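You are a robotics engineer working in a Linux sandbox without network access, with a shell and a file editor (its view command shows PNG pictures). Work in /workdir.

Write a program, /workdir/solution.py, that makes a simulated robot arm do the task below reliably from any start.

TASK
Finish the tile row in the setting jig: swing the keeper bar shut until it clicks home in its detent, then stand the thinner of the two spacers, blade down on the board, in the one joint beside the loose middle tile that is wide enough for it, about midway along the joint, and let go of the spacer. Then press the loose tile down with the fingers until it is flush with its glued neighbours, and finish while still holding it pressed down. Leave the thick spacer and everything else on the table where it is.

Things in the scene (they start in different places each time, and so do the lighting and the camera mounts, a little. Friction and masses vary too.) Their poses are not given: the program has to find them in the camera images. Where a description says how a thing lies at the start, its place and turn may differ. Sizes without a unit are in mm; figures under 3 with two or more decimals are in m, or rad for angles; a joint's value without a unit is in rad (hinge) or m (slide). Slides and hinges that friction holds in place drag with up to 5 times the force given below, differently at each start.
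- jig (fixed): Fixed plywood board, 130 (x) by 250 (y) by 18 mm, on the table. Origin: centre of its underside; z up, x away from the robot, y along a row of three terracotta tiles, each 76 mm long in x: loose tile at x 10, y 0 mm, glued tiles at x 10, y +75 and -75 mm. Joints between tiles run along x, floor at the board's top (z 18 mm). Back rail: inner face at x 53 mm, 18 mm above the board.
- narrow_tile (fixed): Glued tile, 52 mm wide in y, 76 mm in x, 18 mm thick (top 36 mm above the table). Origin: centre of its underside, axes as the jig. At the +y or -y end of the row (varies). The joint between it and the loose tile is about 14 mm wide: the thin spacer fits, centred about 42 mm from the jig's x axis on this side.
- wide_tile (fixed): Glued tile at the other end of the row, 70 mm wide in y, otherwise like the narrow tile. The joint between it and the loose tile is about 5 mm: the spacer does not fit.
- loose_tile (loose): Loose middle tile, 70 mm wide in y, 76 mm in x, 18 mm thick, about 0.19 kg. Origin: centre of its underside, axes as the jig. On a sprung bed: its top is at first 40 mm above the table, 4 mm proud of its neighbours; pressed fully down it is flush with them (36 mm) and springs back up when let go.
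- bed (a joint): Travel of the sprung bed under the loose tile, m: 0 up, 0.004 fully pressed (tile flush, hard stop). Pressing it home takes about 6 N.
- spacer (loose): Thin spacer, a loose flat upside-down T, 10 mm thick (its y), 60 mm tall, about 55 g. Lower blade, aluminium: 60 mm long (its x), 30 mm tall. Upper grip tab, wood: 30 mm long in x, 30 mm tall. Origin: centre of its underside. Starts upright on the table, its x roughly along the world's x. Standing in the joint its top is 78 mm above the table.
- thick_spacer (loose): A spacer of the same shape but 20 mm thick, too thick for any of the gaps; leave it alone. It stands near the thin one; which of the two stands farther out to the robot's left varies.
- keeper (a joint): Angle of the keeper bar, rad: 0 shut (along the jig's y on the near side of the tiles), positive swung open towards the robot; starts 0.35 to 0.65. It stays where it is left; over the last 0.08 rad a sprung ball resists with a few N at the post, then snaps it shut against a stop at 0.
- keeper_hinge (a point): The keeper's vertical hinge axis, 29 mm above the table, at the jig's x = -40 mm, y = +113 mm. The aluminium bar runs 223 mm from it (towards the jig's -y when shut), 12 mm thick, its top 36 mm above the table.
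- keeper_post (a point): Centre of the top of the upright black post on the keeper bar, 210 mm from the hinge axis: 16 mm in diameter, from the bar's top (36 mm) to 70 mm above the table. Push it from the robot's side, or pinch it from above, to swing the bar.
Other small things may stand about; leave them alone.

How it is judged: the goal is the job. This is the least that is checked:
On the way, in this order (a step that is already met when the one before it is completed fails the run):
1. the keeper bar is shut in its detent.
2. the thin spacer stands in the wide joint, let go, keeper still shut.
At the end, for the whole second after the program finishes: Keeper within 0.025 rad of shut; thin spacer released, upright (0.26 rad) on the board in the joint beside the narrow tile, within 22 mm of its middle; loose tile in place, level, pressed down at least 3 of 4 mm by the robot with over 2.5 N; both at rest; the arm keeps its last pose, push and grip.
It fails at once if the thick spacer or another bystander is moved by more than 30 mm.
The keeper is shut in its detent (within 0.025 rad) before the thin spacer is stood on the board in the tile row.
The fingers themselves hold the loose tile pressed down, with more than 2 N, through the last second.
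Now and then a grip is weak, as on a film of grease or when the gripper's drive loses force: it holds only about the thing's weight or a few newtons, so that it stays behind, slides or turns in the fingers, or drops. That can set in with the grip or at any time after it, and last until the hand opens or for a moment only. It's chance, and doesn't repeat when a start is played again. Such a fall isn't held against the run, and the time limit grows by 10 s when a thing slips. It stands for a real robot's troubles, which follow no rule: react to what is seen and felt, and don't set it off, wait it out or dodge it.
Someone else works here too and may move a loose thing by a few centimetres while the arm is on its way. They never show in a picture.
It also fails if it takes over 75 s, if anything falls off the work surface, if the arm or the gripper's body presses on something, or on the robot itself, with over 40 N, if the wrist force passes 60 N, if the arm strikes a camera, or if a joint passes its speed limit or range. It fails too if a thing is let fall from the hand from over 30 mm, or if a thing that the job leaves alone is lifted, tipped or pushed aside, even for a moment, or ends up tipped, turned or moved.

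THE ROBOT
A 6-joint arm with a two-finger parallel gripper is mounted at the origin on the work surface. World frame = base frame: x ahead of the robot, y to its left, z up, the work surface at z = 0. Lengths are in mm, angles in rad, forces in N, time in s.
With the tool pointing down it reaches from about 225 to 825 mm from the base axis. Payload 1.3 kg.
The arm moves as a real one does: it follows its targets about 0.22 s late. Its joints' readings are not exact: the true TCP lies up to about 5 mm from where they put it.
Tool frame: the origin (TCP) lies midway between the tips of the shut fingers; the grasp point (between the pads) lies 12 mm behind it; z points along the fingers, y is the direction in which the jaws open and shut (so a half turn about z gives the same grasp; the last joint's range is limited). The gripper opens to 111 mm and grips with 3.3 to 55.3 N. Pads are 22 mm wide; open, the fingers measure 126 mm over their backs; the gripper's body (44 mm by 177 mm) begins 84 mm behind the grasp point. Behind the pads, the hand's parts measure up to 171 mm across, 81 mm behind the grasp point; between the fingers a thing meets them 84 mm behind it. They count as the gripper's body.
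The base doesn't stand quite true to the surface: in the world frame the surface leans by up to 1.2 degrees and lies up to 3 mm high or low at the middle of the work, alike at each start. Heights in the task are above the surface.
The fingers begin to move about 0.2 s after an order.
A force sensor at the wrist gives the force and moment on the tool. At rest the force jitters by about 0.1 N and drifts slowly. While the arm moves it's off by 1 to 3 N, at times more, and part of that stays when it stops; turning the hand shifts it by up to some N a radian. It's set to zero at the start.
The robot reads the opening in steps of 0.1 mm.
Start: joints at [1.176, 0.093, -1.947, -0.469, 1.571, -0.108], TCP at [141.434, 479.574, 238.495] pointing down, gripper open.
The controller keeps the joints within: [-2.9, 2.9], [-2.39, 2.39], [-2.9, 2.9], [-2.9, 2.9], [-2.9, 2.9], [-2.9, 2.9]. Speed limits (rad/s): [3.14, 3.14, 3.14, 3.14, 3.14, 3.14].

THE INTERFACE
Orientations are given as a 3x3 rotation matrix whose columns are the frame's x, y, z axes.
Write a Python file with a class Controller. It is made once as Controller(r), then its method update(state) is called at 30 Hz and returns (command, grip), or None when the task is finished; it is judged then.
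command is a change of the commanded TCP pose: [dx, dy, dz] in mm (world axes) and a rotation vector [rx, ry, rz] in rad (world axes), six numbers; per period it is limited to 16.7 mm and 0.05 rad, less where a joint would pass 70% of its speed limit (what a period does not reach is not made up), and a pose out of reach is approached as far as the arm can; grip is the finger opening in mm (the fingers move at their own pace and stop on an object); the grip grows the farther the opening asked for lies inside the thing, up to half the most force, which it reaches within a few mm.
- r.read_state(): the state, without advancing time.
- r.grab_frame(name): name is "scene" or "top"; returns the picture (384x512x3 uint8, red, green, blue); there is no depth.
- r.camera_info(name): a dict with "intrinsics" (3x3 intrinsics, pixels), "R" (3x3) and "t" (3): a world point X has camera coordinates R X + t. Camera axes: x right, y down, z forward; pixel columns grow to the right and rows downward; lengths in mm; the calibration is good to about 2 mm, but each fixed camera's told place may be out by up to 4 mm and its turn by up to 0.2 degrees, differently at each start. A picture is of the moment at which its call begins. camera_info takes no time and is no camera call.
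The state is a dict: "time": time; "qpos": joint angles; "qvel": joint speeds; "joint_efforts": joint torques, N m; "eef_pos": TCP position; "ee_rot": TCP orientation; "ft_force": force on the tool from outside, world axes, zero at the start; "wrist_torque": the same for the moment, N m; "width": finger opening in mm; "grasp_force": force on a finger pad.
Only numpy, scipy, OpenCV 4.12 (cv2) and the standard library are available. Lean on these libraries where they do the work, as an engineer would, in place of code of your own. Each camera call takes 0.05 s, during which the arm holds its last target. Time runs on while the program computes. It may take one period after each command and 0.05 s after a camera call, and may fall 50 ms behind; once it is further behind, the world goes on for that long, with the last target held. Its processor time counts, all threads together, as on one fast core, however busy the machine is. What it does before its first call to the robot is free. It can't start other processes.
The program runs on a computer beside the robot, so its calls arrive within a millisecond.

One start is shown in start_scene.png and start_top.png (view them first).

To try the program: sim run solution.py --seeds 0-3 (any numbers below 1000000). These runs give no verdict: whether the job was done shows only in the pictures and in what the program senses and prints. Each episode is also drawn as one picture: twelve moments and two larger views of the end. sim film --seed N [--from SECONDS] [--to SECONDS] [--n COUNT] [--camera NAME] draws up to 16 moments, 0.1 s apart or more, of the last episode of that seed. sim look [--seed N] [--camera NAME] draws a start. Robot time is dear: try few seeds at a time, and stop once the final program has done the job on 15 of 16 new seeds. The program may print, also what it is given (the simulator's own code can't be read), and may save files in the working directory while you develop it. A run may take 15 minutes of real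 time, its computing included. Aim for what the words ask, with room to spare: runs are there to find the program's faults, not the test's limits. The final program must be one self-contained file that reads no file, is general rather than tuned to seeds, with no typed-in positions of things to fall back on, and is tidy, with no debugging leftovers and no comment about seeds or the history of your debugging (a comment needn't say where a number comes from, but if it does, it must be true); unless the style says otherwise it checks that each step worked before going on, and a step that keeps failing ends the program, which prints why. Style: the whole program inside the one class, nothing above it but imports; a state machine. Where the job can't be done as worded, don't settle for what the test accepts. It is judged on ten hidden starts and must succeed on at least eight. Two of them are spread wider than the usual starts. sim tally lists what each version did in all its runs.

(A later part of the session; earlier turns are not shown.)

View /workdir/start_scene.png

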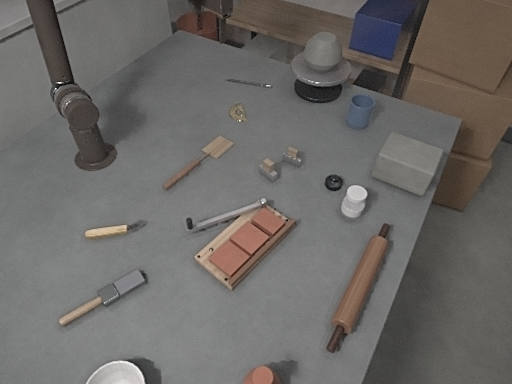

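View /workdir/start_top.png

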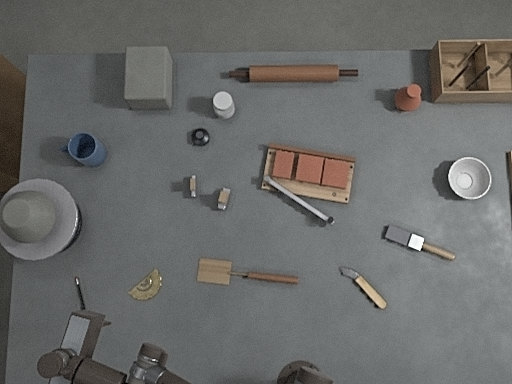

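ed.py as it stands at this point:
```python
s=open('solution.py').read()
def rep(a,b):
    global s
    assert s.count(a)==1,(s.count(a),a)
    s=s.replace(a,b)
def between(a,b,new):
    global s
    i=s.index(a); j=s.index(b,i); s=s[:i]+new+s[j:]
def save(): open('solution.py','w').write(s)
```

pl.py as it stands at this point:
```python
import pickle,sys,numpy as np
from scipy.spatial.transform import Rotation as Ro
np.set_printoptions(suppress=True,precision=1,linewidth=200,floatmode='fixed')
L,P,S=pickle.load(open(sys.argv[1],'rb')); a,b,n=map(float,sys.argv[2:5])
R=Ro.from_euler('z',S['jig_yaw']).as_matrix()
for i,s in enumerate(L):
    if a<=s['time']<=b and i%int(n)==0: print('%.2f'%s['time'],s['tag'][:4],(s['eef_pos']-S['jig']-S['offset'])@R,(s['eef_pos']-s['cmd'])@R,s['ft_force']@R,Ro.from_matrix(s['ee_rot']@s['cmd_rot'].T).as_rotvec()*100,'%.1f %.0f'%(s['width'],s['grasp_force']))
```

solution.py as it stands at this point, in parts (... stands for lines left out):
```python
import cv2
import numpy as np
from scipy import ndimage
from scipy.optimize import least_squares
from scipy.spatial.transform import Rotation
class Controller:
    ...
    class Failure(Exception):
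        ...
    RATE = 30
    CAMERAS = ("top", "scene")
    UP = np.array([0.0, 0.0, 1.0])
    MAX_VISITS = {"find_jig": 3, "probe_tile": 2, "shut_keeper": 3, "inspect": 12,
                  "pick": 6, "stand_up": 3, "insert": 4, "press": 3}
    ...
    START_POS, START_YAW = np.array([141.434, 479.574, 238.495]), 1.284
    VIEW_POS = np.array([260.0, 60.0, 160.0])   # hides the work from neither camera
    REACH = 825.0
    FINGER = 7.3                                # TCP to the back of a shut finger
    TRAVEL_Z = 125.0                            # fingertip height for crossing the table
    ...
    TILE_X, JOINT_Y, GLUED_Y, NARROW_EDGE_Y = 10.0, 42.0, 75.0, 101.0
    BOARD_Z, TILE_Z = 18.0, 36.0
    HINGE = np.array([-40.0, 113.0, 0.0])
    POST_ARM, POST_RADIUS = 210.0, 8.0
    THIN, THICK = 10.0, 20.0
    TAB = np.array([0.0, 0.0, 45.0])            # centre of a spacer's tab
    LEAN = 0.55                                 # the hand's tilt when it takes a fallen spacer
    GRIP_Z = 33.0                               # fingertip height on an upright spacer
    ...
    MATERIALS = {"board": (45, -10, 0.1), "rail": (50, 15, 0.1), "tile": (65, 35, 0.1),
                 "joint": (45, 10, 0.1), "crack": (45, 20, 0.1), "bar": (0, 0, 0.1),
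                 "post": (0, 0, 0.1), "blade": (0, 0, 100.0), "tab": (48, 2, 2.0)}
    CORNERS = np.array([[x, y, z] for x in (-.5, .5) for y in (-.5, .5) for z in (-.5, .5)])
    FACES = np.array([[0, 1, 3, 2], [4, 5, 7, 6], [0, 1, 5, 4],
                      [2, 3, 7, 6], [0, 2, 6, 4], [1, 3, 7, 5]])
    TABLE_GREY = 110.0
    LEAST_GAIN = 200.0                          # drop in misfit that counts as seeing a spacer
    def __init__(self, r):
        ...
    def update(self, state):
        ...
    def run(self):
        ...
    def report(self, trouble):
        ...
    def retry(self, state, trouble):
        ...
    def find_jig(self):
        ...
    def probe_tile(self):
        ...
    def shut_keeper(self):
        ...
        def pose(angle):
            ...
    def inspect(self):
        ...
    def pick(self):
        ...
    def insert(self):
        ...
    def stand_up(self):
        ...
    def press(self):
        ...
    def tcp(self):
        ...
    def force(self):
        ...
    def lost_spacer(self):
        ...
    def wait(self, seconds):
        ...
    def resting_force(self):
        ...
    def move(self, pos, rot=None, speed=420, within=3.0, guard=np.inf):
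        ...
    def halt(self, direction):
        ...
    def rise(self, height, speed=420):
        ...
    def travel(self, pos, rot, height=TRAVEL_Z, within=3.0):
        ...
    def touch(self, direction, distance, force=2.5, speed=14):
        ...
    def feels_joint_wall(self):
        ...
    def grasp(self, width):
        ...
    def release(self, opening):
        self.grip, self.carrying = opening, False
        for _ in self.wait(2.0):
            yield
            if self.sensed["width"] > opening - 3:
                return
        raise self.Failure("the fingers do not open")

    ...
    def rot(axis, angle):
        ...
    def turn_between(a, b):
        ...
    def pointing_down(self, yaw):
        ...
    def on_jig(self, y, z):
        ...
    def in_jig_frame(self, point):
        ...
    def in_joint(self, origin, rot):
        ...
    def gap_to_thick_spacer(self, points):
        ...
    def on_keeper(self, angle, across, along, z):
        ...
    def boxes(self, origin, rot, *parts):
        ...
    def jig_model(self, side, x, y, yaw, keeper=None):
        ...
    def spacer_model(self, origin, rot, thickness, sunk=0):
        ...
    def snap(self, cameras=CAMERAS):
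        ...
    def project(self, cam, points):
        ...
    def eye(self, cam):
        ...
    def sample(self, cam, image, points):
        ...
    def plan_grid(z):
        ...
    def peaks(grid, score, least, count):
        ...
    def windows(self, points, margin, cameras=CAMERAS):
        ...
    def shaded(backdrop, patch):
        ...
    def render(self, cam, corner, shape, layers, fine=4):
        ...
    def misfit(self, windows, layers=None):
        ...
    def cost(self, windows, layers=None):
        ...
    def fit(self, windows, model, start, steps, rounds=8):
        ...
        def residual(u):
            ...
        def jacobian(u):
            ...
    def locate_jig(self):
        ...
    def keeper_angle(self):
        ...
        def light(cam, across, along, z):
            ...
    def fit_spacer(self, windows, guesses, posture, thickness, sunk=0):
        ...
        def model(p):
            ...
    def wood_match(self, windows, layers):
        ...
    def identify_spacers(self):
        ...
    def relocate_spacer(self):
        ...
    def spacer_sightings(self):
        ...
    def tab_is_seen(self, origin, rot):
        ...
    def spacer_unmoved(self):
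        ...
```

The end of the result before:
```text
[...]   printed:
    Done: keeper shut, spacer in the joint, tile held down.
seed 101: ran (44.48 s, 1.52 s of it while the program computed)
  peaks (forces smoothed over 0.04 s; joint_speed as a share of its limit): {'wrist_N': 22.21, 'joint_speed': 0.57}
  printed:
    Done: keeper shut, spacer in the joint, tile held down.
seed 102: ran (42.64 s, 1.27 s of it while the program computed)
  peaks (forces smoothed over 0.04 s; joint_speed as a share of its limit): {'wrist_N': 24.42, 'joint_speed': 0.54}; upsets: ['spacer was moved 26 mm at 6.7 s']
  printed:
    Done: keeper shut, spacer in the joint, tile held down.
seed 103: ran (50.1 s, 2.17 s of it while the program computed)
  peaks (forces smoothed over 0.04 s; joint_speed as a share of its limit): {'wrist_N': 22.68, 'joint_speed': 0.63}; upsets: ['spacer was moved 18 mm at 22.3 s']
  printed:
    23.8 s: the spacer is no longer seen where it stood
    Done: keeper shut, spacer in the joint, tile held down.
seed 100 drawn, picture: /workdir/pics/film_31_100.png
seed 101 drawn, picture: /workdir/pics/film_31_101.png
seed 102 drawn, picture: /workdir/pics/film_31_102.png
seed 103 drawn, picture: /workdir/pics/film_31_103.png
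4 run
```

```bash
cd /workdir; sim run solution.py --seeds 104-107 | grep -v drawn; cat > ends.py <<'E'
import sys,glob,cv2,numpy as np,os
o=[]
for s in range(int(sys.argv[1]),int(sys.argv[2])+1):
    a=cv2.imread(max(glob.glob('pics/film_*_%d.png'%s),key=os.path.getmtime))[675:]
    b=cv2.resize(np.hstack([a[120:330,120:500],a[190:400,770:1030]]),None,fx=1.5,fy=1.5,interpolation=cv2.INTER_CUBIC)
    cv2.putText(b,str(s),(5,20),0,.7,(0,255,255),2); o.append(b)
cv2.imwrite('v.png',np.vstack([np.hstack(o[i:i+2]) for i in range(0,len(o),2)]))
E
python3 ends.py 100 107
```

View /workdir/v.png

```bash
cd /workdir; sed -n 1,375p solution.py; awk 'length>120' solution.py
```

```text
seed 104: ran (45.02 s, 1.48 s of it while the program computed)
  peaks (forces smoothed over 0.04 s; joint_speed as a share of its limit): {'wrist_N': 23.58, 'joint_speed': 0.54}
  printed:
    Done: keeper shut, spacer in the joint, tile held down.
seed 105: ran (49.26 s, 1.46 s of it while the program computed)
  peaks (forces smoothed over 0.04 s; joint_speed as a share of its limit): {'wrist_N': 22.25, 'joint_speed': 0.58}; upsets: ['spacer was moved 29 mm at 21.6 s']
  printed:
    22.9 s: the spacer is no longer seen where it stood
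    Done: keeper shut, spacer in the joint, tile held down.
seed 106: ran (44.52 s, 1.92 s of it while the program computed)
  peaks (forces smoothed over 0.04 s; joint_speed as a share of its limit): {'wrist_N': 21.06, 'joint_speed': 0.53}
  printed:
    Done: keeper shut, spacer in the joint, tile held down.
seed 107: ran (43.43 s, 1.59 s of it while the program computed)
  peaks (forces smoothed over 0.04 s; joint_speed as a share of its limit): {'wrist_N': 23.58, 'joint_speed': 0.53}
  printed:
    Done: keeper shut, spacer in the joint, tile held down.
4 run
```

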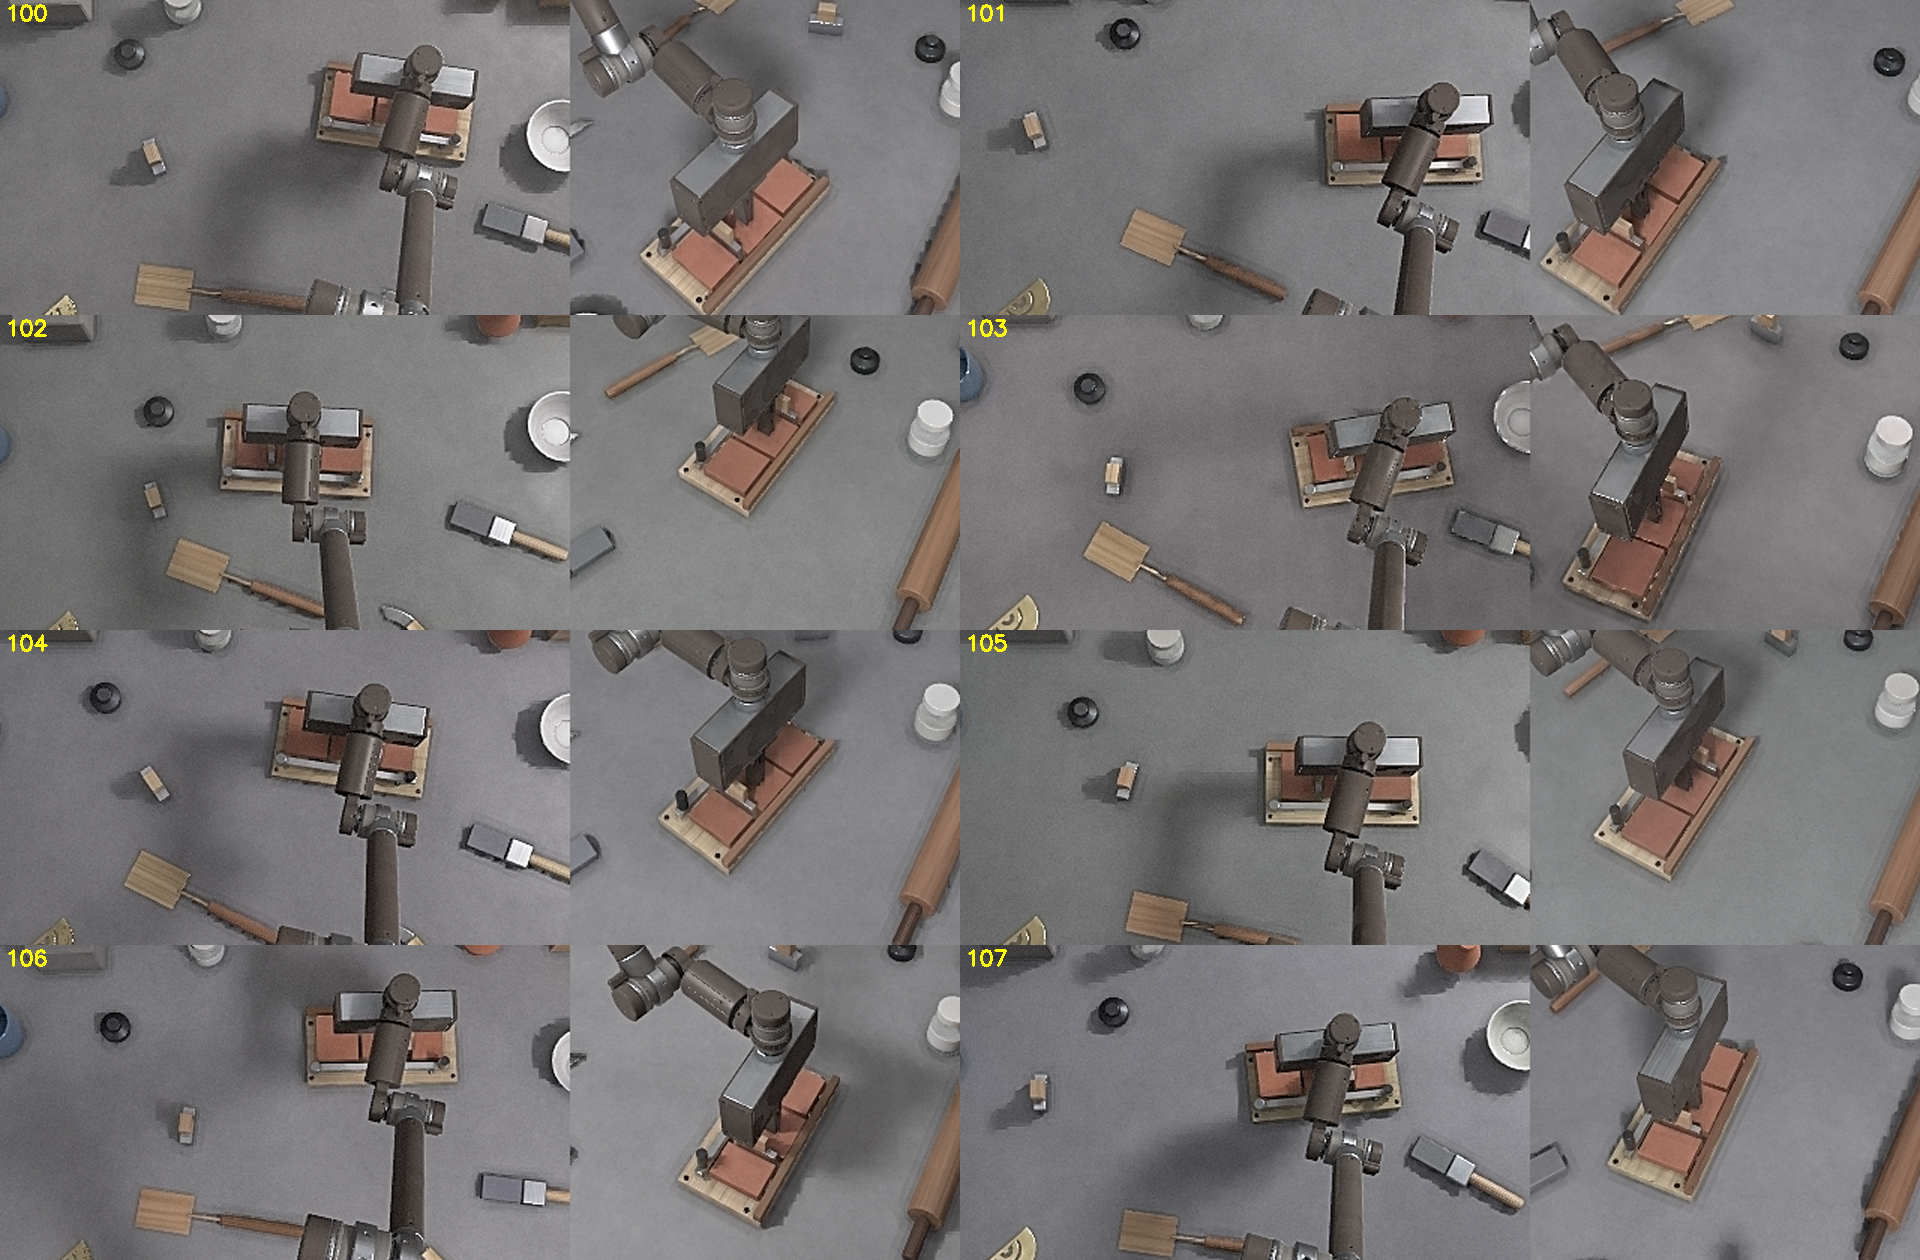

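```text
import cv2
import numpy as np
from scipy import ndimage
from scipy.optimize import least_squares
from scipy.spatial.transform import Rotation


class Controller:
    """Shuts the keeper, stands the thin spacer in the wide joint and holds the loose tile down.

    A state machine. Each state is a generator that yields once per control period and
    returns the next state:

        find_jig -> probe_tile -> shut_keeper -> inspect -> pick -> insert -> inspect -> press

    `inspect` looks at the work with the arm drawn back and decides what is left to do, so a
    step that goes wrong returns there. A spacer that has fallen over goes through `stand_up`.

    Poses come from fitting box models to both pictures. They are in the cameras' frame;
    touching the jig gives the offset from that frame to the arm's own.
    """

    class Failure(Exception):
        """The job cannot go on."""

    RATE = 30
    CAMERAS = ("top", "scene")
    UP = np.array([0.0, 0.0, 1.0])
    MAX_VISITS = {"find_jig": 3, "probe_tile": 2, "shut_keeper": 3, "inspect": 12,
                  "pick": 6, "stand_up": 3, "insert": 4, "press": 3}

    # Robot. Commands are changes to a target that begins at the nominal start pose.
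    START_POS, START_YAW = np.array([141.434, 479.574, 238.495]), 1.284
    VIEW_POS = np.array([260.0, 60.0, 160.0])   # hides the work from neither camera
    REACH = 825.0
    FINGER = 7.3                                # TCP to the back of a shut finger
    TRAVEL_Z = 125.0                            # fingertip height for crossing the table

    # Jig, in its own frame, and spacers.
    TILE_X, JOINT_Y, GLUED_Y, NARROW_EDGE_Y = 10.0, 42.0, 75.0, 101.0
    BOARD_Z, TILE_Z = 18.0, 36.0
    HINGE = np.array([-40.0, 113.0, 0.0])
    POST_ARM, POST_RADIUS = 210.0, 8.0
    THIN, THICK = 10.0, 20.0
    TAB = np.array([0.0, 0.0, 45.0])            # centre of a spacer's tab
    LEAN = 0.55                                 # the hand's tilt when it takes a fallen spacer
    GRIP_Z = 33.0                               # fingertip height on an upright spacer

    # Box models. A material is its expected (warmth, redness) and how firmly that is held.
    MATERIALS = {"board": (45, -10, 0.1), "rail": (50, 15, 0.1), "tile": (65, 35, 0.1),
                 "joint": (45, 10, 0.1), "crack": (45, 20, 0.1), "bar": (0, 0, 0.1),
                 "post": (0, 0, 0.1), "blade": (0, 0, 100.0), "tab": (48, 2, 2.0)}
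    CORNERS = np.array([[x, y, z] for x in (-.5, .5) for y in (-.5, .5) for z in (-.5, .5)])
    FACES = np.array([[0, 1, 3, 2], [4, 5, 7, 6], [0, 1, 5, 4],
                      [2, 3, 7, 6], [0, 2, 6, 4], [1, 3, 7, 5]])
    TABLE_GREY = 110.0
    LEAST_GAIN = 200.0                          # drop in misfit that counts as seeing a spacer

    def __init__(self, r):
        self.r = r
        self.cams = {c: dict(r.camera_info(c)) for c in self.CAMERAS}
        self.images = {}                # latest pictures: brightness, warmth, redness
        self.backdrop = {}              # pictures with the thin spacer painted out
        self.jig = self.jig_yaw = self.side = self.keeper = None
        self.offset = np.zeros(3)       # arm's frame minus cameras' frame
        self.spacer = self.spacer_rot = self.thick = self.table_z = None
        self.spacer_confirmed = False

        self.sensed = None
        self.target, self.target_rot = self.START_POS, self.pointing_down(self.START_YAW)
        self.grip, self.carrying = 0.0, False
        self.visits = dict.fromkeys(self.MAX_VISITS, 0)
        self.trouble = "no progress"
        self.machine = self.run()

    def update(self, state):
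        self.sensed = state
        pos, rot = self.target, self.target_rot
        try:
            next(self.machine)
        except StopIteration:
            return None
        except self.Failure as why:
            print(f"Stopped: {why}")
            return None
        return np.r_[self.target - pos, self.turn_between(rot, self.target_rot)], self.grip

    def run(self):
        state = self.find_jig
        while state is not None:
            name = state.__name__
            self.visits[name] += 1
            if self.visits[name] > self.MAX_VISITS[name]:
                raise self.Failure(f"{name} keeps failing: {self.trouble}")
            state = yield from state()
        print("Done: keeper shut, spacer in the joint, tile held down.")

    def report(self, trouble):
        self.trouble = trouble
        print(f"{self.sensed['time']:.1f} s: {trouble}")

    def retry(self, state, trouble):
        self.report(trouble)
        self.carrying = False
        return state

    # ------------------------------------------------------------------ states

    def find_jig(self):
        self.snap()
        found = self.locate_jig()
        yield
        return self.probe_tile if found else self.retry(self.find_jig, "the jig is not to be seen")

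    def probe_tile(self):
        """Touch the narrow tile's top and outer edge: the joint is too tight to hit by sight."""
        outward = self.side * self.rot("z", self.jig_yaw)[:, 1]
        self.grip = 0.0
        yield from self.travel(self.on_jig(self.GLUED_Y, self.TILE_Z + 18),
                               self.pointing_down(self.jig_yaw))
        top = yield from self.touch(-self.UP, 40)
        if top is None:
            return self.retry(self.probe_tile, "did not feel the narrow tile's top")
        self.offset[2] += top[2] - self.on_jig(0, self.TILE_Z)[2]

        beside = self.NARROW_EDGE_Y + self.FINGER + 7 + 7 * self.visits["probe_tile"]
        yield from self.move(self.on_jig(self.GLUED_Y, self.TILE_Z + 14), within=8)
        yield from self.move(self.on_jig(beside, self.TILE_Z + 14))
        if not (yield from self.move(self.on_jig(beside, self.TILE_Z - 7), speed=35, guard=5)):
            return self.retry(self.probe_tile, "no room beside the narrow tile")
        edge = yield from self.touch(-outward, 45, speed=18)
        if edge is None:
            return self.retry(self.probe_tile, "did not feel the narrow tile's edge")
        self.offset += outward * (outward @ (edge - self.on_jig(self.NARROW_EDGE_Y + self.FINGER, 0)))
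        yield from self.move(edge + 8 * outward, within=6)
        return self.shut_keeper

    def shut_keeper(self):
        """Push the post round its arc with the back of a finger, through the detent to the stop."""
        def pose(angle):
            facing = np.clip(angle - clearance, 0, max(self.keeper, 0))
            return (self.on_keeper(angle, 0, self.POST_ARM, 52) + self.offset,
                    self.pointing_down(self.jig_yaw - facing + np.pi / 2))

        clearance = (self.POST_RADIUS + self.FINGER) / self.POST_ARM
        angle = self.keeper + clearance + 18 / self.POST_ARM
        ahead = self.rot("z", self.jig_yaw)[:, 0]
        stop_force = 6 + 6 * self.visits["shut_keeper"]
        self.grip = 0.0
        yield from self.travel(*pose(angle), height=100)
        rest = yield from self.resting_force()
        while (rest - self.force) @ ahead < stop_force and angle > -0.04:
            angle -= (70 if angle > clearance + 0.08 else 16) / self.POST_ARM / self.RATE
            self.target, self.target_rot = pose(angle)
            yield
        miss = ahead @ (self.tcp - pose(clearance)[0])
        if abs(miss) < 13:
            self.offset += miss * ahead
        yield from self.move(self.tcp - 12 * ahead, within=8)
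        return self.inspect

    def inspect(self):
        """Draw the arm back, look at the keeper and the spacer, and choose the next step."""
        yield from self.travel(self.VIEW_POS, self.pointing_down(0))
        self.snap()
        self.keeper = self.keeper_angle()
        if self.keeper > 0.04:
            return self.retry(self.shut_keeper, f"the keeper is {self.keeper:.2f} rad open")
        if not (self.relocate_spacer() if self.backdrop else self.identify_spacers()):
            return self.retry(self.inspect, "the thin spacer is not to be seen")
        if self.spacer_rot[2, 2] < 0.9:
            return self.retry(self.stand_up, "the spacer has fallen over")
        return self.press if self.in_joint(self.spacer, self.spacer_rot) else self.pick

    def pick(self):
        """Take the upright spacer by its tab."""
        base = self.spacer + self.offset
        yaw = np.arctan2(self.spacer_rot[1, 0], self.spacer_rot[0, 0])
        self.grip = 42.0
        yield from self.travel(base + 85 * self.UP, self.pointing_down((yaw + np.pi / 2) % np.pi - np.pi / 2))
        hidden = self.spacer[2] > self.table_z + 20     # on the jig the hand blocks the view
        if not (self.spacer_confirmed or hidden or self.spacer_unmoved()):
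            return self.retry(self.inspect, "the spacer is no longer seen where it stood")
        if not (yield from self.move(base + self.GRIP_Z * self.UP, speed=45, guard=5)):
            return self.retry(self.inspect, "the fingers met something on the way down to the spacer")
        if not (yield from self.grasp(self.THIN)):
            return self.retry(self.inspect, "no firm grip on the spacer")
        return self.insert

    def insert(self):
        """Carry the spacer to the wide joint, feel it down onto the board and let go."""
        seated = self.on_jig(self.JOINT_Y, self.BOARD_Z + self.GRIP_Z)
        jig_rot = self.rot("z", self.jig_yaw)
        yield from self.rise(self.TRAVEL_Z, speed=150)
        yield from self.move(self.on_jig(self.JOINT_Y, self.TRAVEL_Z), self.pointing_down(self.jig_yaw), speed=300)
        yield from self.move(seated + 33 * self.UP, speed=45, guard=5, within=2)
        rim = None      # height over `seated` at which the blade landed outside the joint
        for dx, dy in ((0, 0), (0, 2.5), (0, -2.5), (12, 0), (-12, 0), (0, 5), (0, -5)):
            spot = seated + jig_rot @ (dx, dy * self.side, 0)
            if rim is not None:
                yield from self.move(np.r_[self.target[:2], spot[2] + rim + 8])
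                yield from self.move(spot + (rim + 8) * self.UP, within=1)
            if self.lost_spacer():
                return self.retry(self.inspect, "the spacer slipped out of the fingers")
            yield from self.touch(-self.UP, self.target[2] - spot[2] + 9, force=2.0)
            height = self.tcp[2] - spot[2]
            if height < 10 or (rim is not None and height < rim - 9):
                break
            if rim is None:
                if (yield from self.feels_joint_wall()):
                    break
                rim = height
        else:
            self.report("the spacer does not go into the joint")
        yield from self.release(36)
        return self.inspect

    def stand_up(self):
        """Grip a fallen spacer's tab with the hand aslant and stand it on the wide tile."""
        tab = self.spacer + self.spacer_rot @ self.TAB + self.offset
        tipped = np.arccos(self.spacer_rot[2, 2])
        towards_tab = np.r_[self.spacer_rot[:2, 2], 0] / np.sin(tipped)
        jaws = np.cross(self.UP, towards_tab)
        width = abs(jaws @ self.spacer_rot) @ (30, self.THIN, 0)
        approach = -np.cos(self.LEAN) * self.UP - np.sin(self.LEAN) * towards_tab
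        opening = width + 22
        fingers = [tab + s * (opening / 2 + self.FINGER) * jaws - d * approach
                   for s in (-1, 1) for d in range(0, 90, 15)]
        if self.gap_to_thick_spacer(fingers - self.offset) < 13:
            raise self.Failure("the fallen spacer lies too close to the thick one to be picked up")

        # Of the ways to hold it with the hand leaning along the tile row, take the least twisted.
        upright = Rotation.from_rotvec(-tipped * jaws).as_matrix()
        heading = np.arctan2(towards_tab[1], towards_tab[0])
        hands = [np.column_stack([np.cross(y, approach), y, approach]) for y in (jaws, -jaws)]
        turns = [self.rot("z", self.jig_yaw + a - heading) @ upright for a in (np.pi / 2, -np.pi / 2)]
        hand, turn = max(((h, t) for h in hands for t in turns),
                         key=lambda o: np.trace(o[1]) + np.trace(o[0] @ self.pointing_down(0).T))

        self.grip = opening
        yield from self.travel(tab - 4 * towards_tab + 18 * self.UP, hand)
        yield from self.touch(-self.UP, 34, force=2.0)
        self.target = self.target + self.UP
        held_at = turn @ (self.tcp - self.spacer - self.offset)
        if not (yield from self.grasp(width)):
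            return self.retry(self.inspect, "no firm grip on the fallen spacer")
        stand = self.on_jig(-self.GLUED_Y, self.TILE_Z)
        yield from self.travel(stand + held_at + 14 * self.UP, turn @ hand)
        if self.lost_spacer() or (yield from self.touch(-self.UP, 30, force=2.0)) is None:
            yield from self.release(opening)
            return self.retry(self.inspect, "the spacer slipped while being stood up")
        yield from self.release(opening)
        yield from self.rise(self.TRAVEL_Z)
        self.spacer, self.spacer_rot = stand - self.offset, turn @ self.spacer_rot
        return self.pick

    def press(self):
        """Press the middle of the loose tile well past its spring's force and keep it there."""
        flush = self.on_jig(0, self.TILE_Z)
        self.grip = 0.0
        yield from self.travel(flush + 14 * self.UP, self.pointing_down(self.jig_yaw))
        rest = yield from self.resting_force()
        while (self.force - rest)[2] < 14 and self.target[2] > flush[2] - 15:
            self.target = self.target - 10 / self.RATE * self.UP
            yield
        yield from self.wait(0.5)
        push = ((yield from self.resting_force()) - rest)[2]
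        proud = self.tcp[2] - flush[2]
        if push < 10 or abs(proud) > 2.5:
            return self.retry(self.press, f"the tile is {proud:.1f} mm proud under {push:.0f} N")
        return None

    # ------------------------------------------------------------------ motion

    @property
    def tcp(self):
        return self.sensed["eef_pos"]

    @property
    def force(self):
        return self.sensed["ft_force"]

    def lost_spacer(self):
        return self.carrying and self.sensed["width"] < self.THIN / 2

    def wait(self, seconds):
        for _ in range(round(seconds * self.RATE)):
            yield

    def resting_force(self):
        readings = []
        for _ in self.wait(0.2):
            yield
            readings.append(self.force)
        return np.median(readings, axis=0)

    def move(self, pos, rot=None, speed=420, within=3.0, guard=np.inf):
        """Move in a line and wait for the arm to arrive.

        Returns False if a force over `guard`, or losing the spacer, cuts the move short.
        """
        start, start_rot, rest = self.target, self.target_rot, self.force
        turn = np.zeros(3) if rot is None else self.turn_between(start_rot, rot)
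        length = np.linalg.norm(pos - start)
        seconds = np.pi / 2 * max(length / speed, np.linalg.norm(turn) / 1.3, np.sqrt(length / 600))
        steps = int(seconds * self.RATE) + 1
        for i in range(1, steps + self.RATE):
            share = (1 - np.cos(np.pi * min(i / steps, 1))) / 2
            self.target = start + share * (pos - start)
            self.target_rot = Rotation.from_rotvec(share * turn).as_matrix() @ start_rot
            yield
            if self.lost_spacer():
                return False
            if np.linalg.norm(self.force - rest) > guard:
                yield from self.halt((pos - start) / length)
                yield from self.move(self.target - 5 * (pos - start) / length)
                return False
            if i >= steps and np.linalg.norm(self.tcp - pos) < within:
                break
        return True

    def halt(self, direction):
        """Take back the lead that the target has over the arm."""
        self.target = self.target - np.clip((self.target - self.tcp) @ direction, 0, 13) * direction
        yield

    def rise(self, height, speed=420):
        z = height + self.offset[2]
        if self.target[2] < z:
            yield from self.move(np.r_[self.target[:2], z], speed=speed, within=15)

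    def travel(self, pos, rot, height=TRAVEL_Z, within=3.0):
        """Go up, across and down to a pose."""
        yield from self.rise(height)
        above = np.r_[pos[:2], height + self.offset[2]]
        if above[2] > pos[2]:
            yield from self.move(above, rot, within=10)
        yield from self.move(pos, rot, within=within)

    def touch(self, direction, distance, force=2.5, speed=14):
        """Creep along `direction` until something resists. Returns the TCP there, or None."""
        rest = yield from self.resting_force()
        felt = 0
        for _ in self.wait(distance / speed):
            self.target = self.target + speed / self.RATE * direction
            yield
            felt = felt + 1 if (rest - self.force) @ direction > force else 0
            if felt == 2:
                contact = self.tcp
                yield from self.halt(direction)
                return contact
        return None

    def feels_joint_wall(self):
        """Whether a spacer that landed early is in the joint after all, having slid down in the grip."""
        landed = self.target
        outward = self.side * self.rot("z", self.jig_yaw)[:, 1]
        yield from self.move(landed + 5 * self.UP, within=2)
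        wall = yield from self.touch(outward, 14, force=2.0)
        yield from self.move(landed + 5 * self.UP, within=2)
        if wall is not None:
            yield from self.touch(-self.UP, 12, force=2.0)
        return wall is not None

    def grasp(self, width):
        """Shut the fingers on something `width` wide, gripping anew if the grip feels weak."""
        opening, shut = self.grip, max(width - 12, 0.0)
        rest, jaws = self.force, self.target_rot[:, 1]
        for _ in range(3):
            for _ in self.wait((self.grip - shut) / 60 + 0.35):
                self.grip = max(self.grip - 60 / self.RATE, shut)
                # Give way if one finger meets something that does not move.
                push = (self.force - rest) @ jaws
                if abs(push) > 6:
                    self.target = self.target + 0.8 * push / self.RATE * jaws
```

```bash
cd /workdir; python3 - <<'E'
from ed import *
rep("clearance + 18 / self.POST_ARM","clearance + 24 / self.POST_ARM")
rep("        if abs(miss) < 13:\n","        if abs(miss) < 18:      # the stop gives the offset along the joint\n")
rep("height=TRAVEL_Z, within=3.0):","height=TRAVEL_Z):")
rep("self.move(pos, rot, within=within)","self.move(pos, rot)")
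rep('''            if self.lost_spacer():
                return self.retry(self.inspect, "the spacer slipped out of the fingers")
            yield from self.touch(-self.UP, self.target[2] - spot[2] + 9, force=2.0)
''','''            yield from self.touch(-self.UP, self.target[2] - spot[2] + 9, force=2.0)
            if self.lost_spacer():
                return self.retry(self.inspect, "the spacer slipped out of the fingers")
''')
rep('''        for _ in self.wait(distance / speed):
''','''        for _ in self.wait(distance / speed):
            if self.lost_spacer():
                break
''')
rep("if self.lost_spacer() or (yield from self.touch","if (yield from self.touch")
rep("                rim = height\n","                self.report(\"the spacer landed beside the joint\")\n                rim = height\n")
rep('''        for _ in self.wait(2.0):
            yield
            if self.sensed["width"] > opening - 3:''','''        for _ in self.wait(2.0):
            yield
            if self.sensed["width"] > opening - 3:''')
save()
E
(cat solution.py devtail.py; cat <<'E'

_B2=Controller
class Controller(_B2):
    def insert(s):
        d=s.rot('z',s.jig_yaw)[:,1]*3.8*s.side
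        s.offset+=d; n=yield from super().insert(); s.offset-=d; return n
E
) > miss.py; sim run miss.py --seeds 17; python3 pl.py logs/11_* 30 46 8
```

```text
seed 17: ran (51.01 s, 1.41 s of it while the program computed)
  peaks (forces smoothed over 0.04 s; joint_speed as a share of its limit): {'wrist_N': 22.1, 'joint_speed': 0.57}
  printed:
    0.0 > find_jig 
    0.7 > probe_tile 
       touch [11.35 74.68 38.25] w 0.4 gf 17
       touch [ 10.5  100.86  28.91] w 0.4 gf 2
    11.1 > shut_keeper 
    17.6 > inspect 
    20.5 > pick ('keeper -0.010', 'sp', array([-56.41, 431.56,  -1.97]), array([-0.66,  0.  ,  0.  ]))
    26.4 > insert 
       touch [10.9  41.73 71.92] w 9.8 gf 28
       touch None w 9.8 gf 28
    35.3 s: the spacer landed beside the joint
       touch [11.93 44.02 72.05] w 9.8 gf 28
       touch [11.14 39.01 54.09] w 9.8 gf 28
    41.5 > inspect 
    43.8 > press ('keeper -0.010', 'sp', array([14.68, 42.83, 19.42]), array([-0.01,  0.  ,  0.  ]))
    Done: keeper shut, spacer in the joint, tile held down.
    jig [ 545.53 -165.28    0.  ] -0.053 1 offset [ 1.75 -7.54  2.25] end [13.27 -0.99 36.9 ] [-7.36  2.73 18.23]
seed 17 drawn, picture: /workdir/pics/film_36_17.png
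1 run
```

```bash
cd /workdir; md5sum solution.py; sim run solution.py --seeds 200-203 | grep -v -e drawn -e printed; sim run solution.py --seeds 204-207 | grep -v -e drawn -e printed; python3 ends.py 200 207
```

View /workdir/v.png

```text
42dfe0848078d02ebd678be711b7839f  solution.py
seed 200: ran (45.2 s, 1.77 s of it while the program computed)
  peaks (forces smoothed over 0.04 s; joint_speed as a share of its limit): {'wrist_N': 21.29, 'joint_speed': 0.51}
    Done: keeper shut, spacer in the joint, tile held down.
seed 201: ran (42.66 s, 1.32 s of it while the program computed)
  peaks (forces smoothed over 0.04 s; joint_speed as a share of its limit): {'wrist_N': 22.33, 'joint_speed': 0.56}
    Done: keeper shut, spacer in the joint, tile held down.
seed 202: ran (44.63 s, 1.49 s of it while the program computed)
  peaks (forces smoothed over 0.04 s; joint_speed as a share of its limit): {'wrist_N': 24.81, 'joint_speed': 0.52}
    25.7 s: the grip is weak
    Done: keeper shut, spacer in the joint, tile held down.
seed 203: ran (52.16 s, 1.96 s of it while the program computed)
  peaks (forces smoothed over 0.04 s; joint_speed as a share of its limit): {'wrist_N': 22.78, 'joint_speed': 0.57}; upsets: ['spacer was moved 23 mm at 23.2 s']
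    24.5 s: the spacer is no longer seen where it stood
    Done: keeper shut, spacer in the joint, tile held down.
4 run
seed 204: ran (43.43 s, 1.57 s of it while the program computed)
  peaks (forces smoothed over 0.04 s; joint_speed as a share of its limit): {'wrist_N': 23.1, 'joint_speed': 0.54}
    Done: keeper shut, spacer in the joint, tile held down.
seed 205: ran (43.98 s, 1.44 s of it while the program computed)
  peaks (forces smoothed over 0.04 s; joint_speed as a share of its limit): {'wrist_N': 22.06, 'joint_speed': 0.55}; upsets: ['spacer was moved 21 mm at 2.4 s']
    Done: keeper shut, spacer in the joint, tile held down.
seed 206: ran (50.46 s, 1.99 s of it while the program computed)
  peaks (forces smoothed over 0.04 s; joint_speed as a share of its limit): {'wrist_N': 22.61, 'joint_speed': 0.52}; upsets: ['spacer was moved 22 mm at 22.8 s']
    24.1 s: the spacer is no longer seen where it stood
    Done: keeper shut, spacer in the joint, tile held down.
seed 207: ran (42.84 s, 1.51 s of it while the program computed)
  peaks (forces smoothed over 0.04 s; joint_speed as a share of its limit): {'wrist_N': 22.87, 'joint_speed': 0.58}; upsets: ['spacer was moved 16 mm at 2.1 s']
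    Done: keeper shut, spacer in the joint, tile held down.
4 run
```

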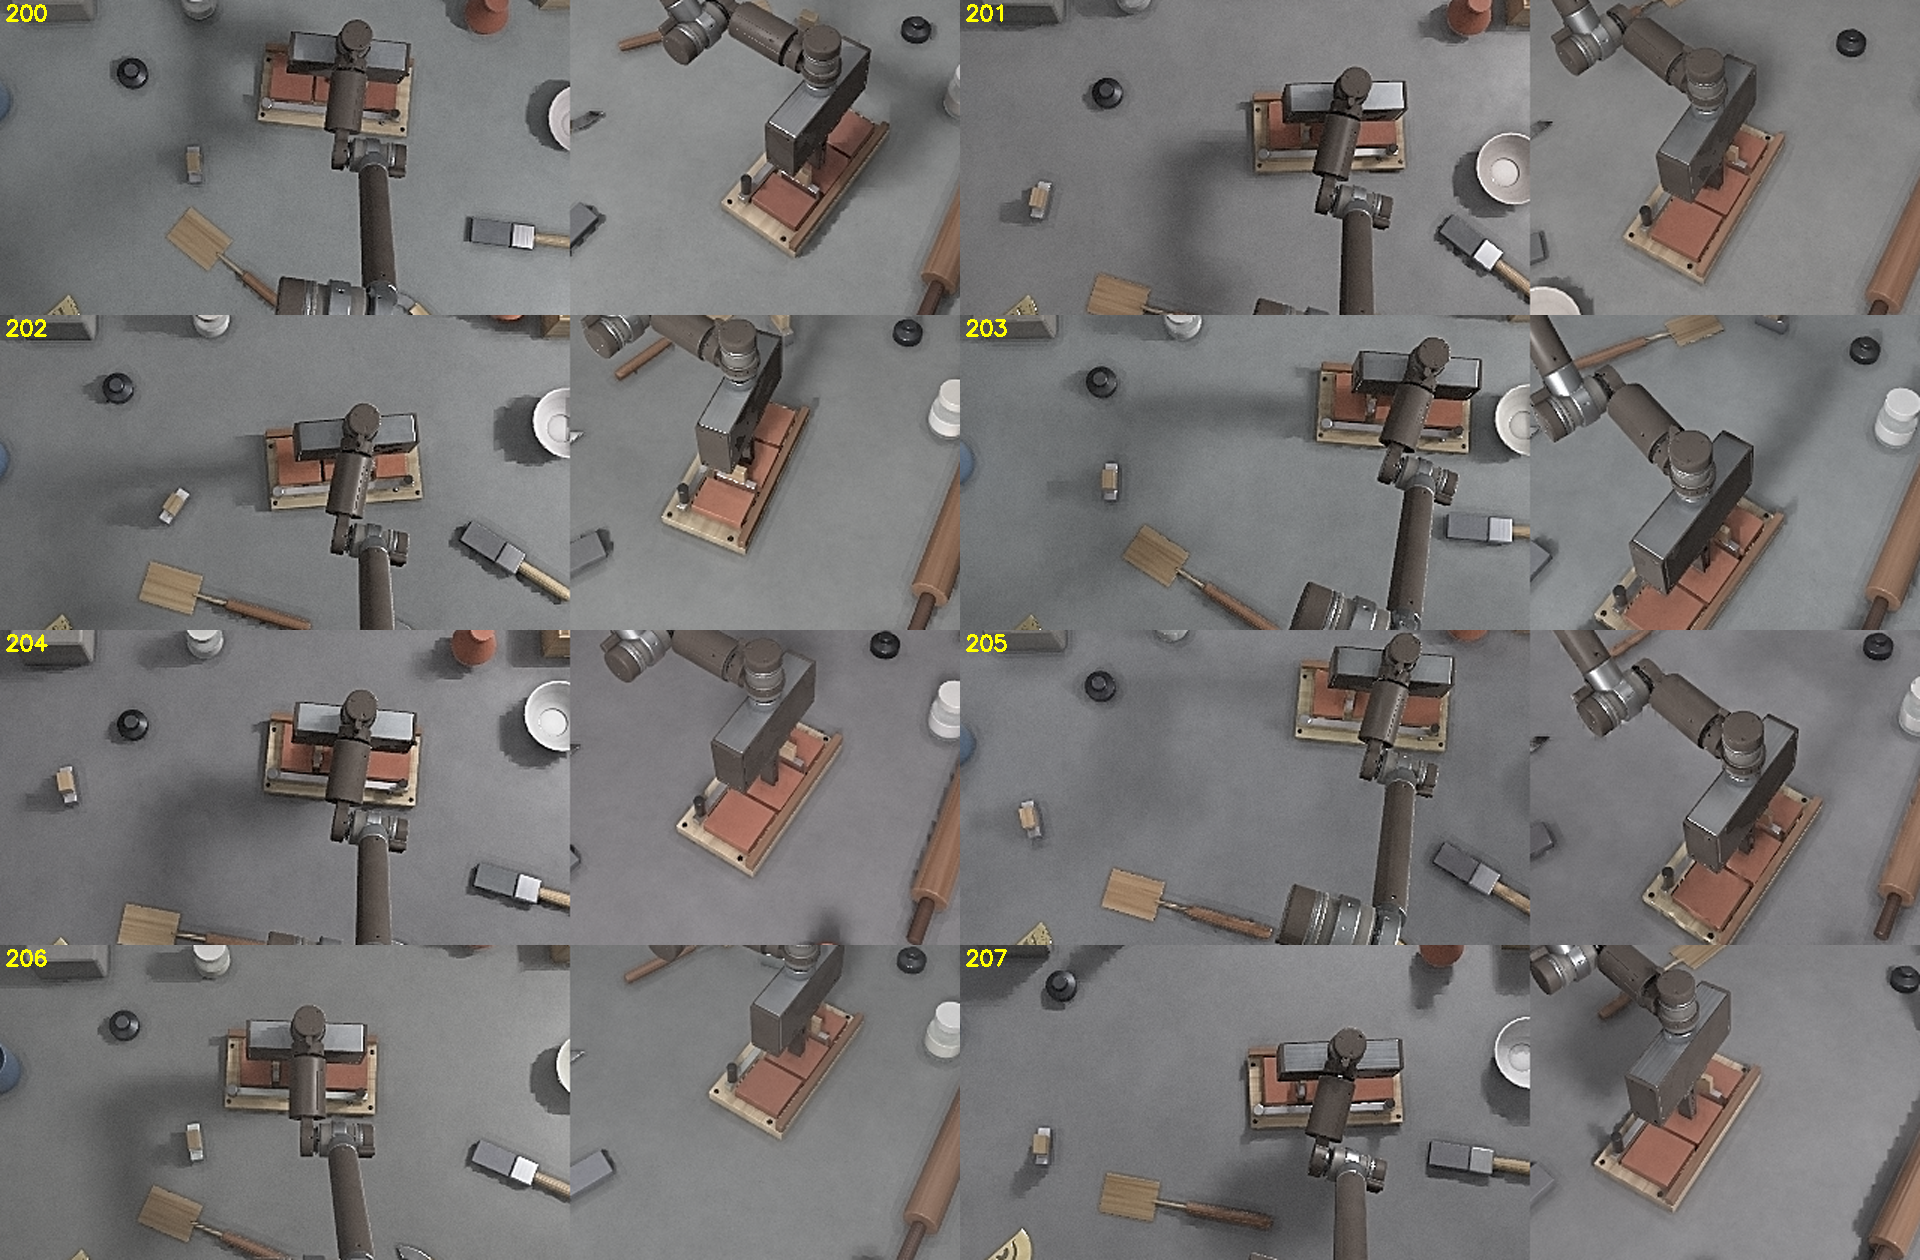

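```bash
cd /workdir; sim run solution.py --seeds 208-211 | grep -v -e drawn -e printed; sim run solution.py --seeds 212-215 | grep -v -e drawn -e printed; python3 ends.py 208 215; sim tally; md5sum solution.py; grep -n -i -e seed -e 'open(' -e pickle solution.py
```

View /workdir/v.png

```text
seed 208: ran (43.29 s, 1.79 s of it while the program computed)
  peaks (forces smoothed over 0.04 s; joint_speed as a share of its limit): {'wrist_N': 24.58, 'joint_speed': 0.54}
    Done: keeper shut, spacer in the joint, tile held down.
seed 209: ran (44.33 s, 1.93 s of it while the program computed)
  peaks (forces smoothed over 0.04 s; joint_speed as a share of its limit): {'wrist_N': 20.92, 'joint_speed': 0.58}
    Done: keeper shut, spacer in the joint, tile held down.
seed 210: ran (42.05 s, 1.42 s of it while the program computed)
  peaks (forces smoothed over 0.04 s; joint_speed as a share of its limit): {'wrist_N': 23.12, 'joint_speed': 0.53}; upsets: ['spacer was moved 23 mm at 2.3 s']
    Done: keeper shut, spacer in the joint, tile held down.
seed 211: ran (43.98 s, 1.28 s of it while the program computed)
  peaks (forces smoothed over 0.04 s; joint_speed as a share of its limit): {'wrist_N': 22.68, 'joint_speed': 0.55}; upsets: ['spacer was moved 22 mm at 2.3 s']
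    Done: keeper shut, spacer in the joint, tile held down.
4 run
seed 212: ran (44.94 s, 1.38 s of it while the program computed)
  peaks (forces smoothed over 0.04 s; joint_speed as a share of its limit): {'wrist_N': 22.48, 'joint_speed': 0.53}
    Done: keeper shut, spacer in the joint, tile held down.
seed 213: ran (47.4 s, 1.97 s of it while the program computed)
  peaks (forces smoothed over 0.04 s; joint_speed as a share of its limit): {'wrist_N': 20.27, 'joint_speed': 0.51}
    27.7 s: the grip is weak
    28.8 s: the grip is weak
    Done: keeper shut, spacer in the joint, tile held down.
seed 214: ran (43.86 s, 1.29 s of it while the program computed)
  peaks (forces smoothed over 0.04 s; joint_speed as a share of its limit): {'wrist_N': 21.13, 'joint_speed': 0.53}; upsets: ['spacer was moved 24 mm at 1.9 s']
    Done: keeper shut, spacer in the joint, tile held down.
seed 215: ran (43.95 s, 1.45 s of it while the program computed)
  peaks (forces smoothed over 0.04 s; joint_speed as a share of its limit): {'wrist_N': 21.72, 'joint_speed': 0.5}; upsets: ['spacer was moved 25 mm at 2.3 s']
    Done: keeper shut, spacer in the joint, tile held down.
4 run
versions 1-1: 14 runs
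version 2, exp.py: 1 runs, on seeds 5; peak wrist force 25 N, highest fall 0 mm, largest shift of a thing to be left alone 0 mm
version 3, dev.py: 2 runs, on seeds 0-1; peak wrist force 25 N, highest fall 1 mm, largest shift of a thing to be left alone 24 mm
version 4, dev.py: 3 runs, on seeds 2-3,7; peak wrist force 22 N, highest fall 0 mm, largest shift of a thing to be left alone 0 mm
version 5, drop.py: 2 runs, on seeds 6,10; peak wrist force 20 N, highest fall 57 mm, largest shift of a thing to be left alone 5 mm
version 6, drop.py: 1 runs, on seeds 6; peak wrist force 22 N, highest fall 56 mm, largest shift of a thing to be left alone 0 mm
version 7, drop.py: 1 runs, on seeds 8; peak wrist force 25 N, highest fall 40 mm, largest shift of a thing to be left alone 0 mm
version 8, drop.py: 1 runs, on seeds 19; peak wrist force 22 N, highest fall 75 mm, largest shift of a thing to be left alone 0 mm
version 9, drop.py: 1 runs, on seeds 19; peak wrist force 46 N, highest fall 56 mm, largest shift of a thing to be left alone 0 mm
version 10, drop.py: 1 runs, on seeds 6; peak wrist force 20 N, highest fall 56 mm, largest shift of a thing to be left alone 0 mm
version 11, solution.py: 8 runs, on seeds 100-107; peak wrist force 24 N, highest fall 0 mm, largest shift of a thing to be left alone 0 mm
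version 12, miss.py: 1 runs, on seeds 17; peak wrist force 22 N, highest fall 0 mm, largest shift of a thing to be left alone 0 mm
version 13, solution.py as it stands: 16 runs, on seeds 200-215; peak wrist force 25 N, highest fall 0 mm, largest shift of a thing to be left alone 0 mm
42dfe0848078d02ebd678be711b7839f  solution.py
```

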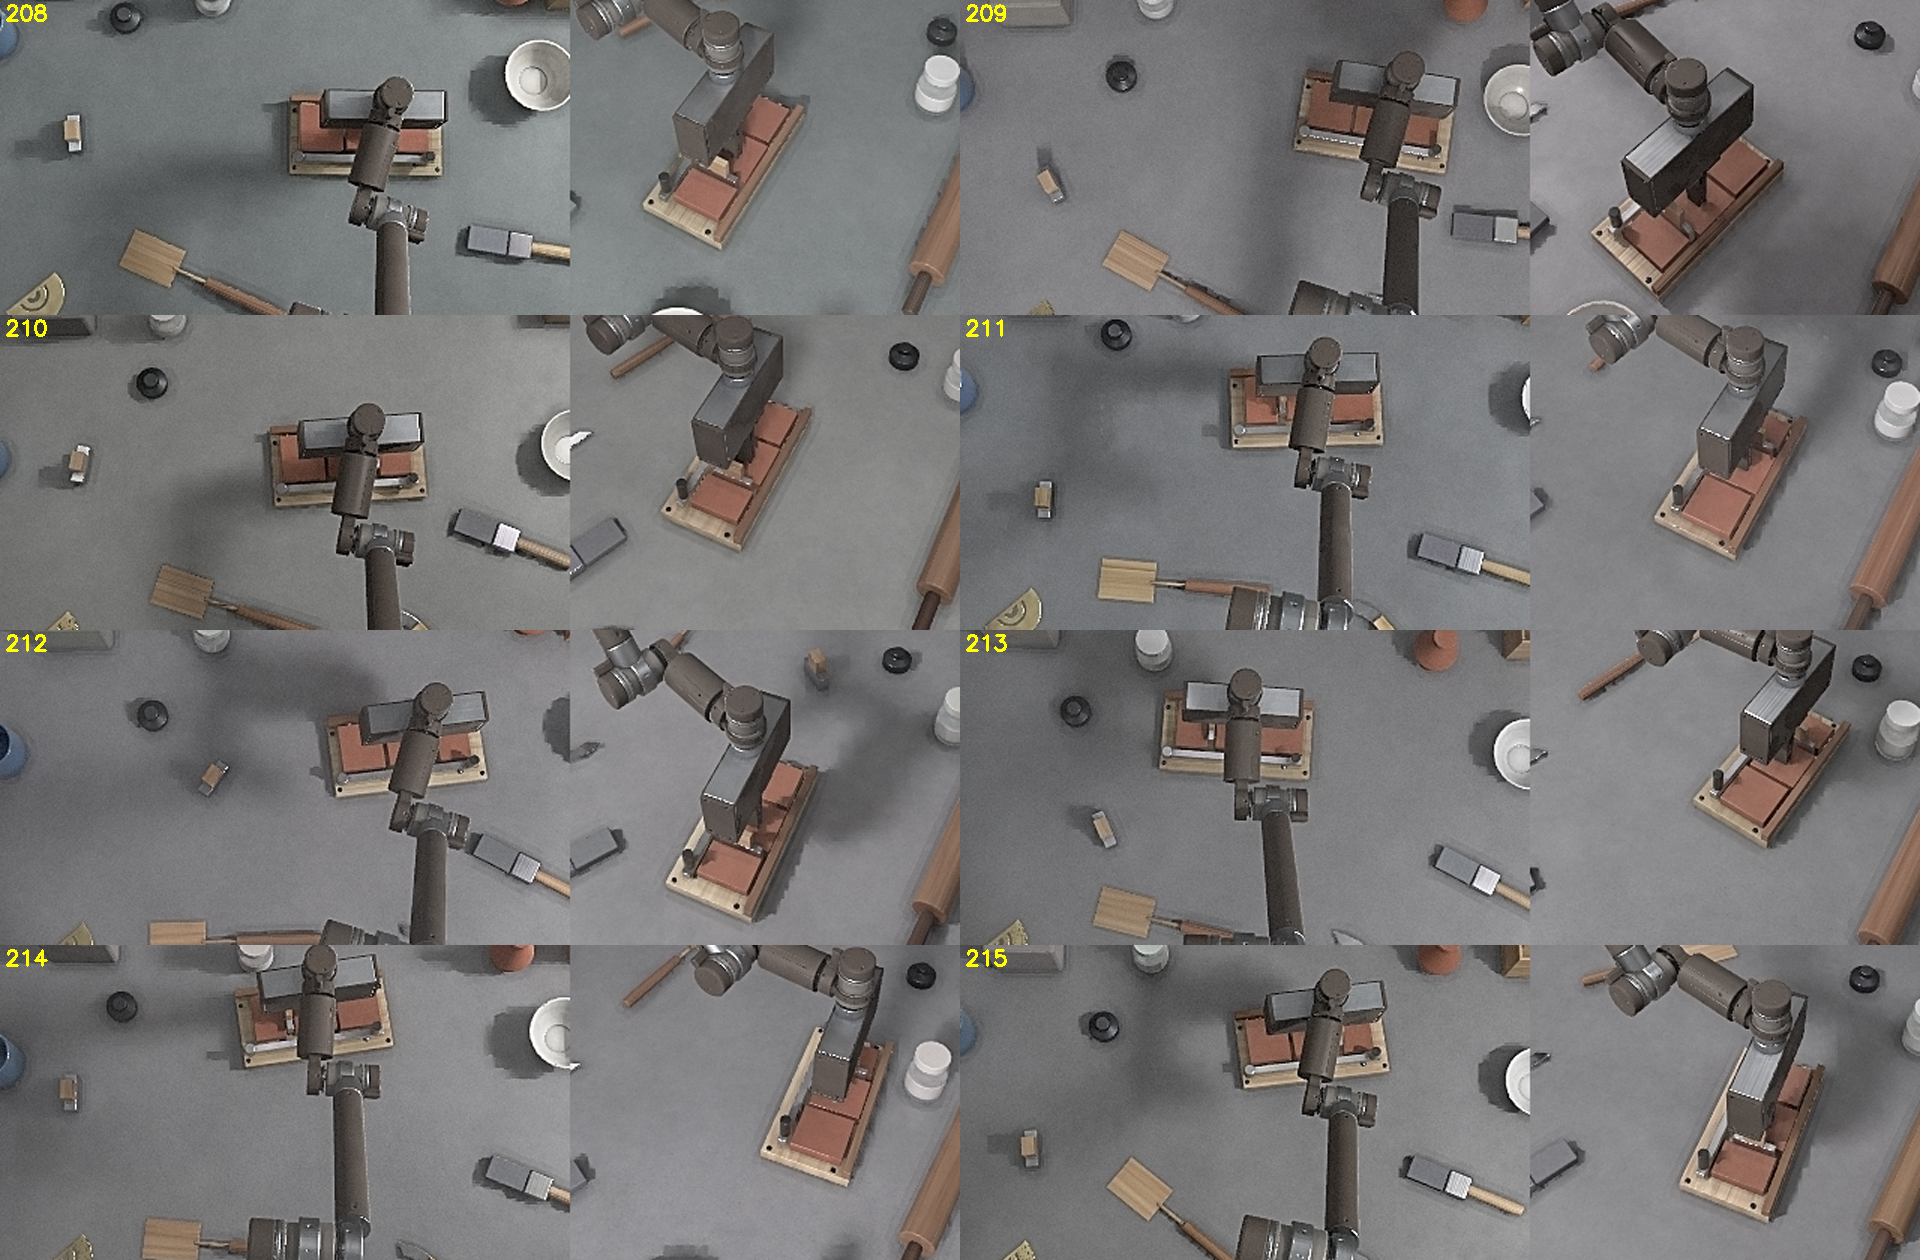

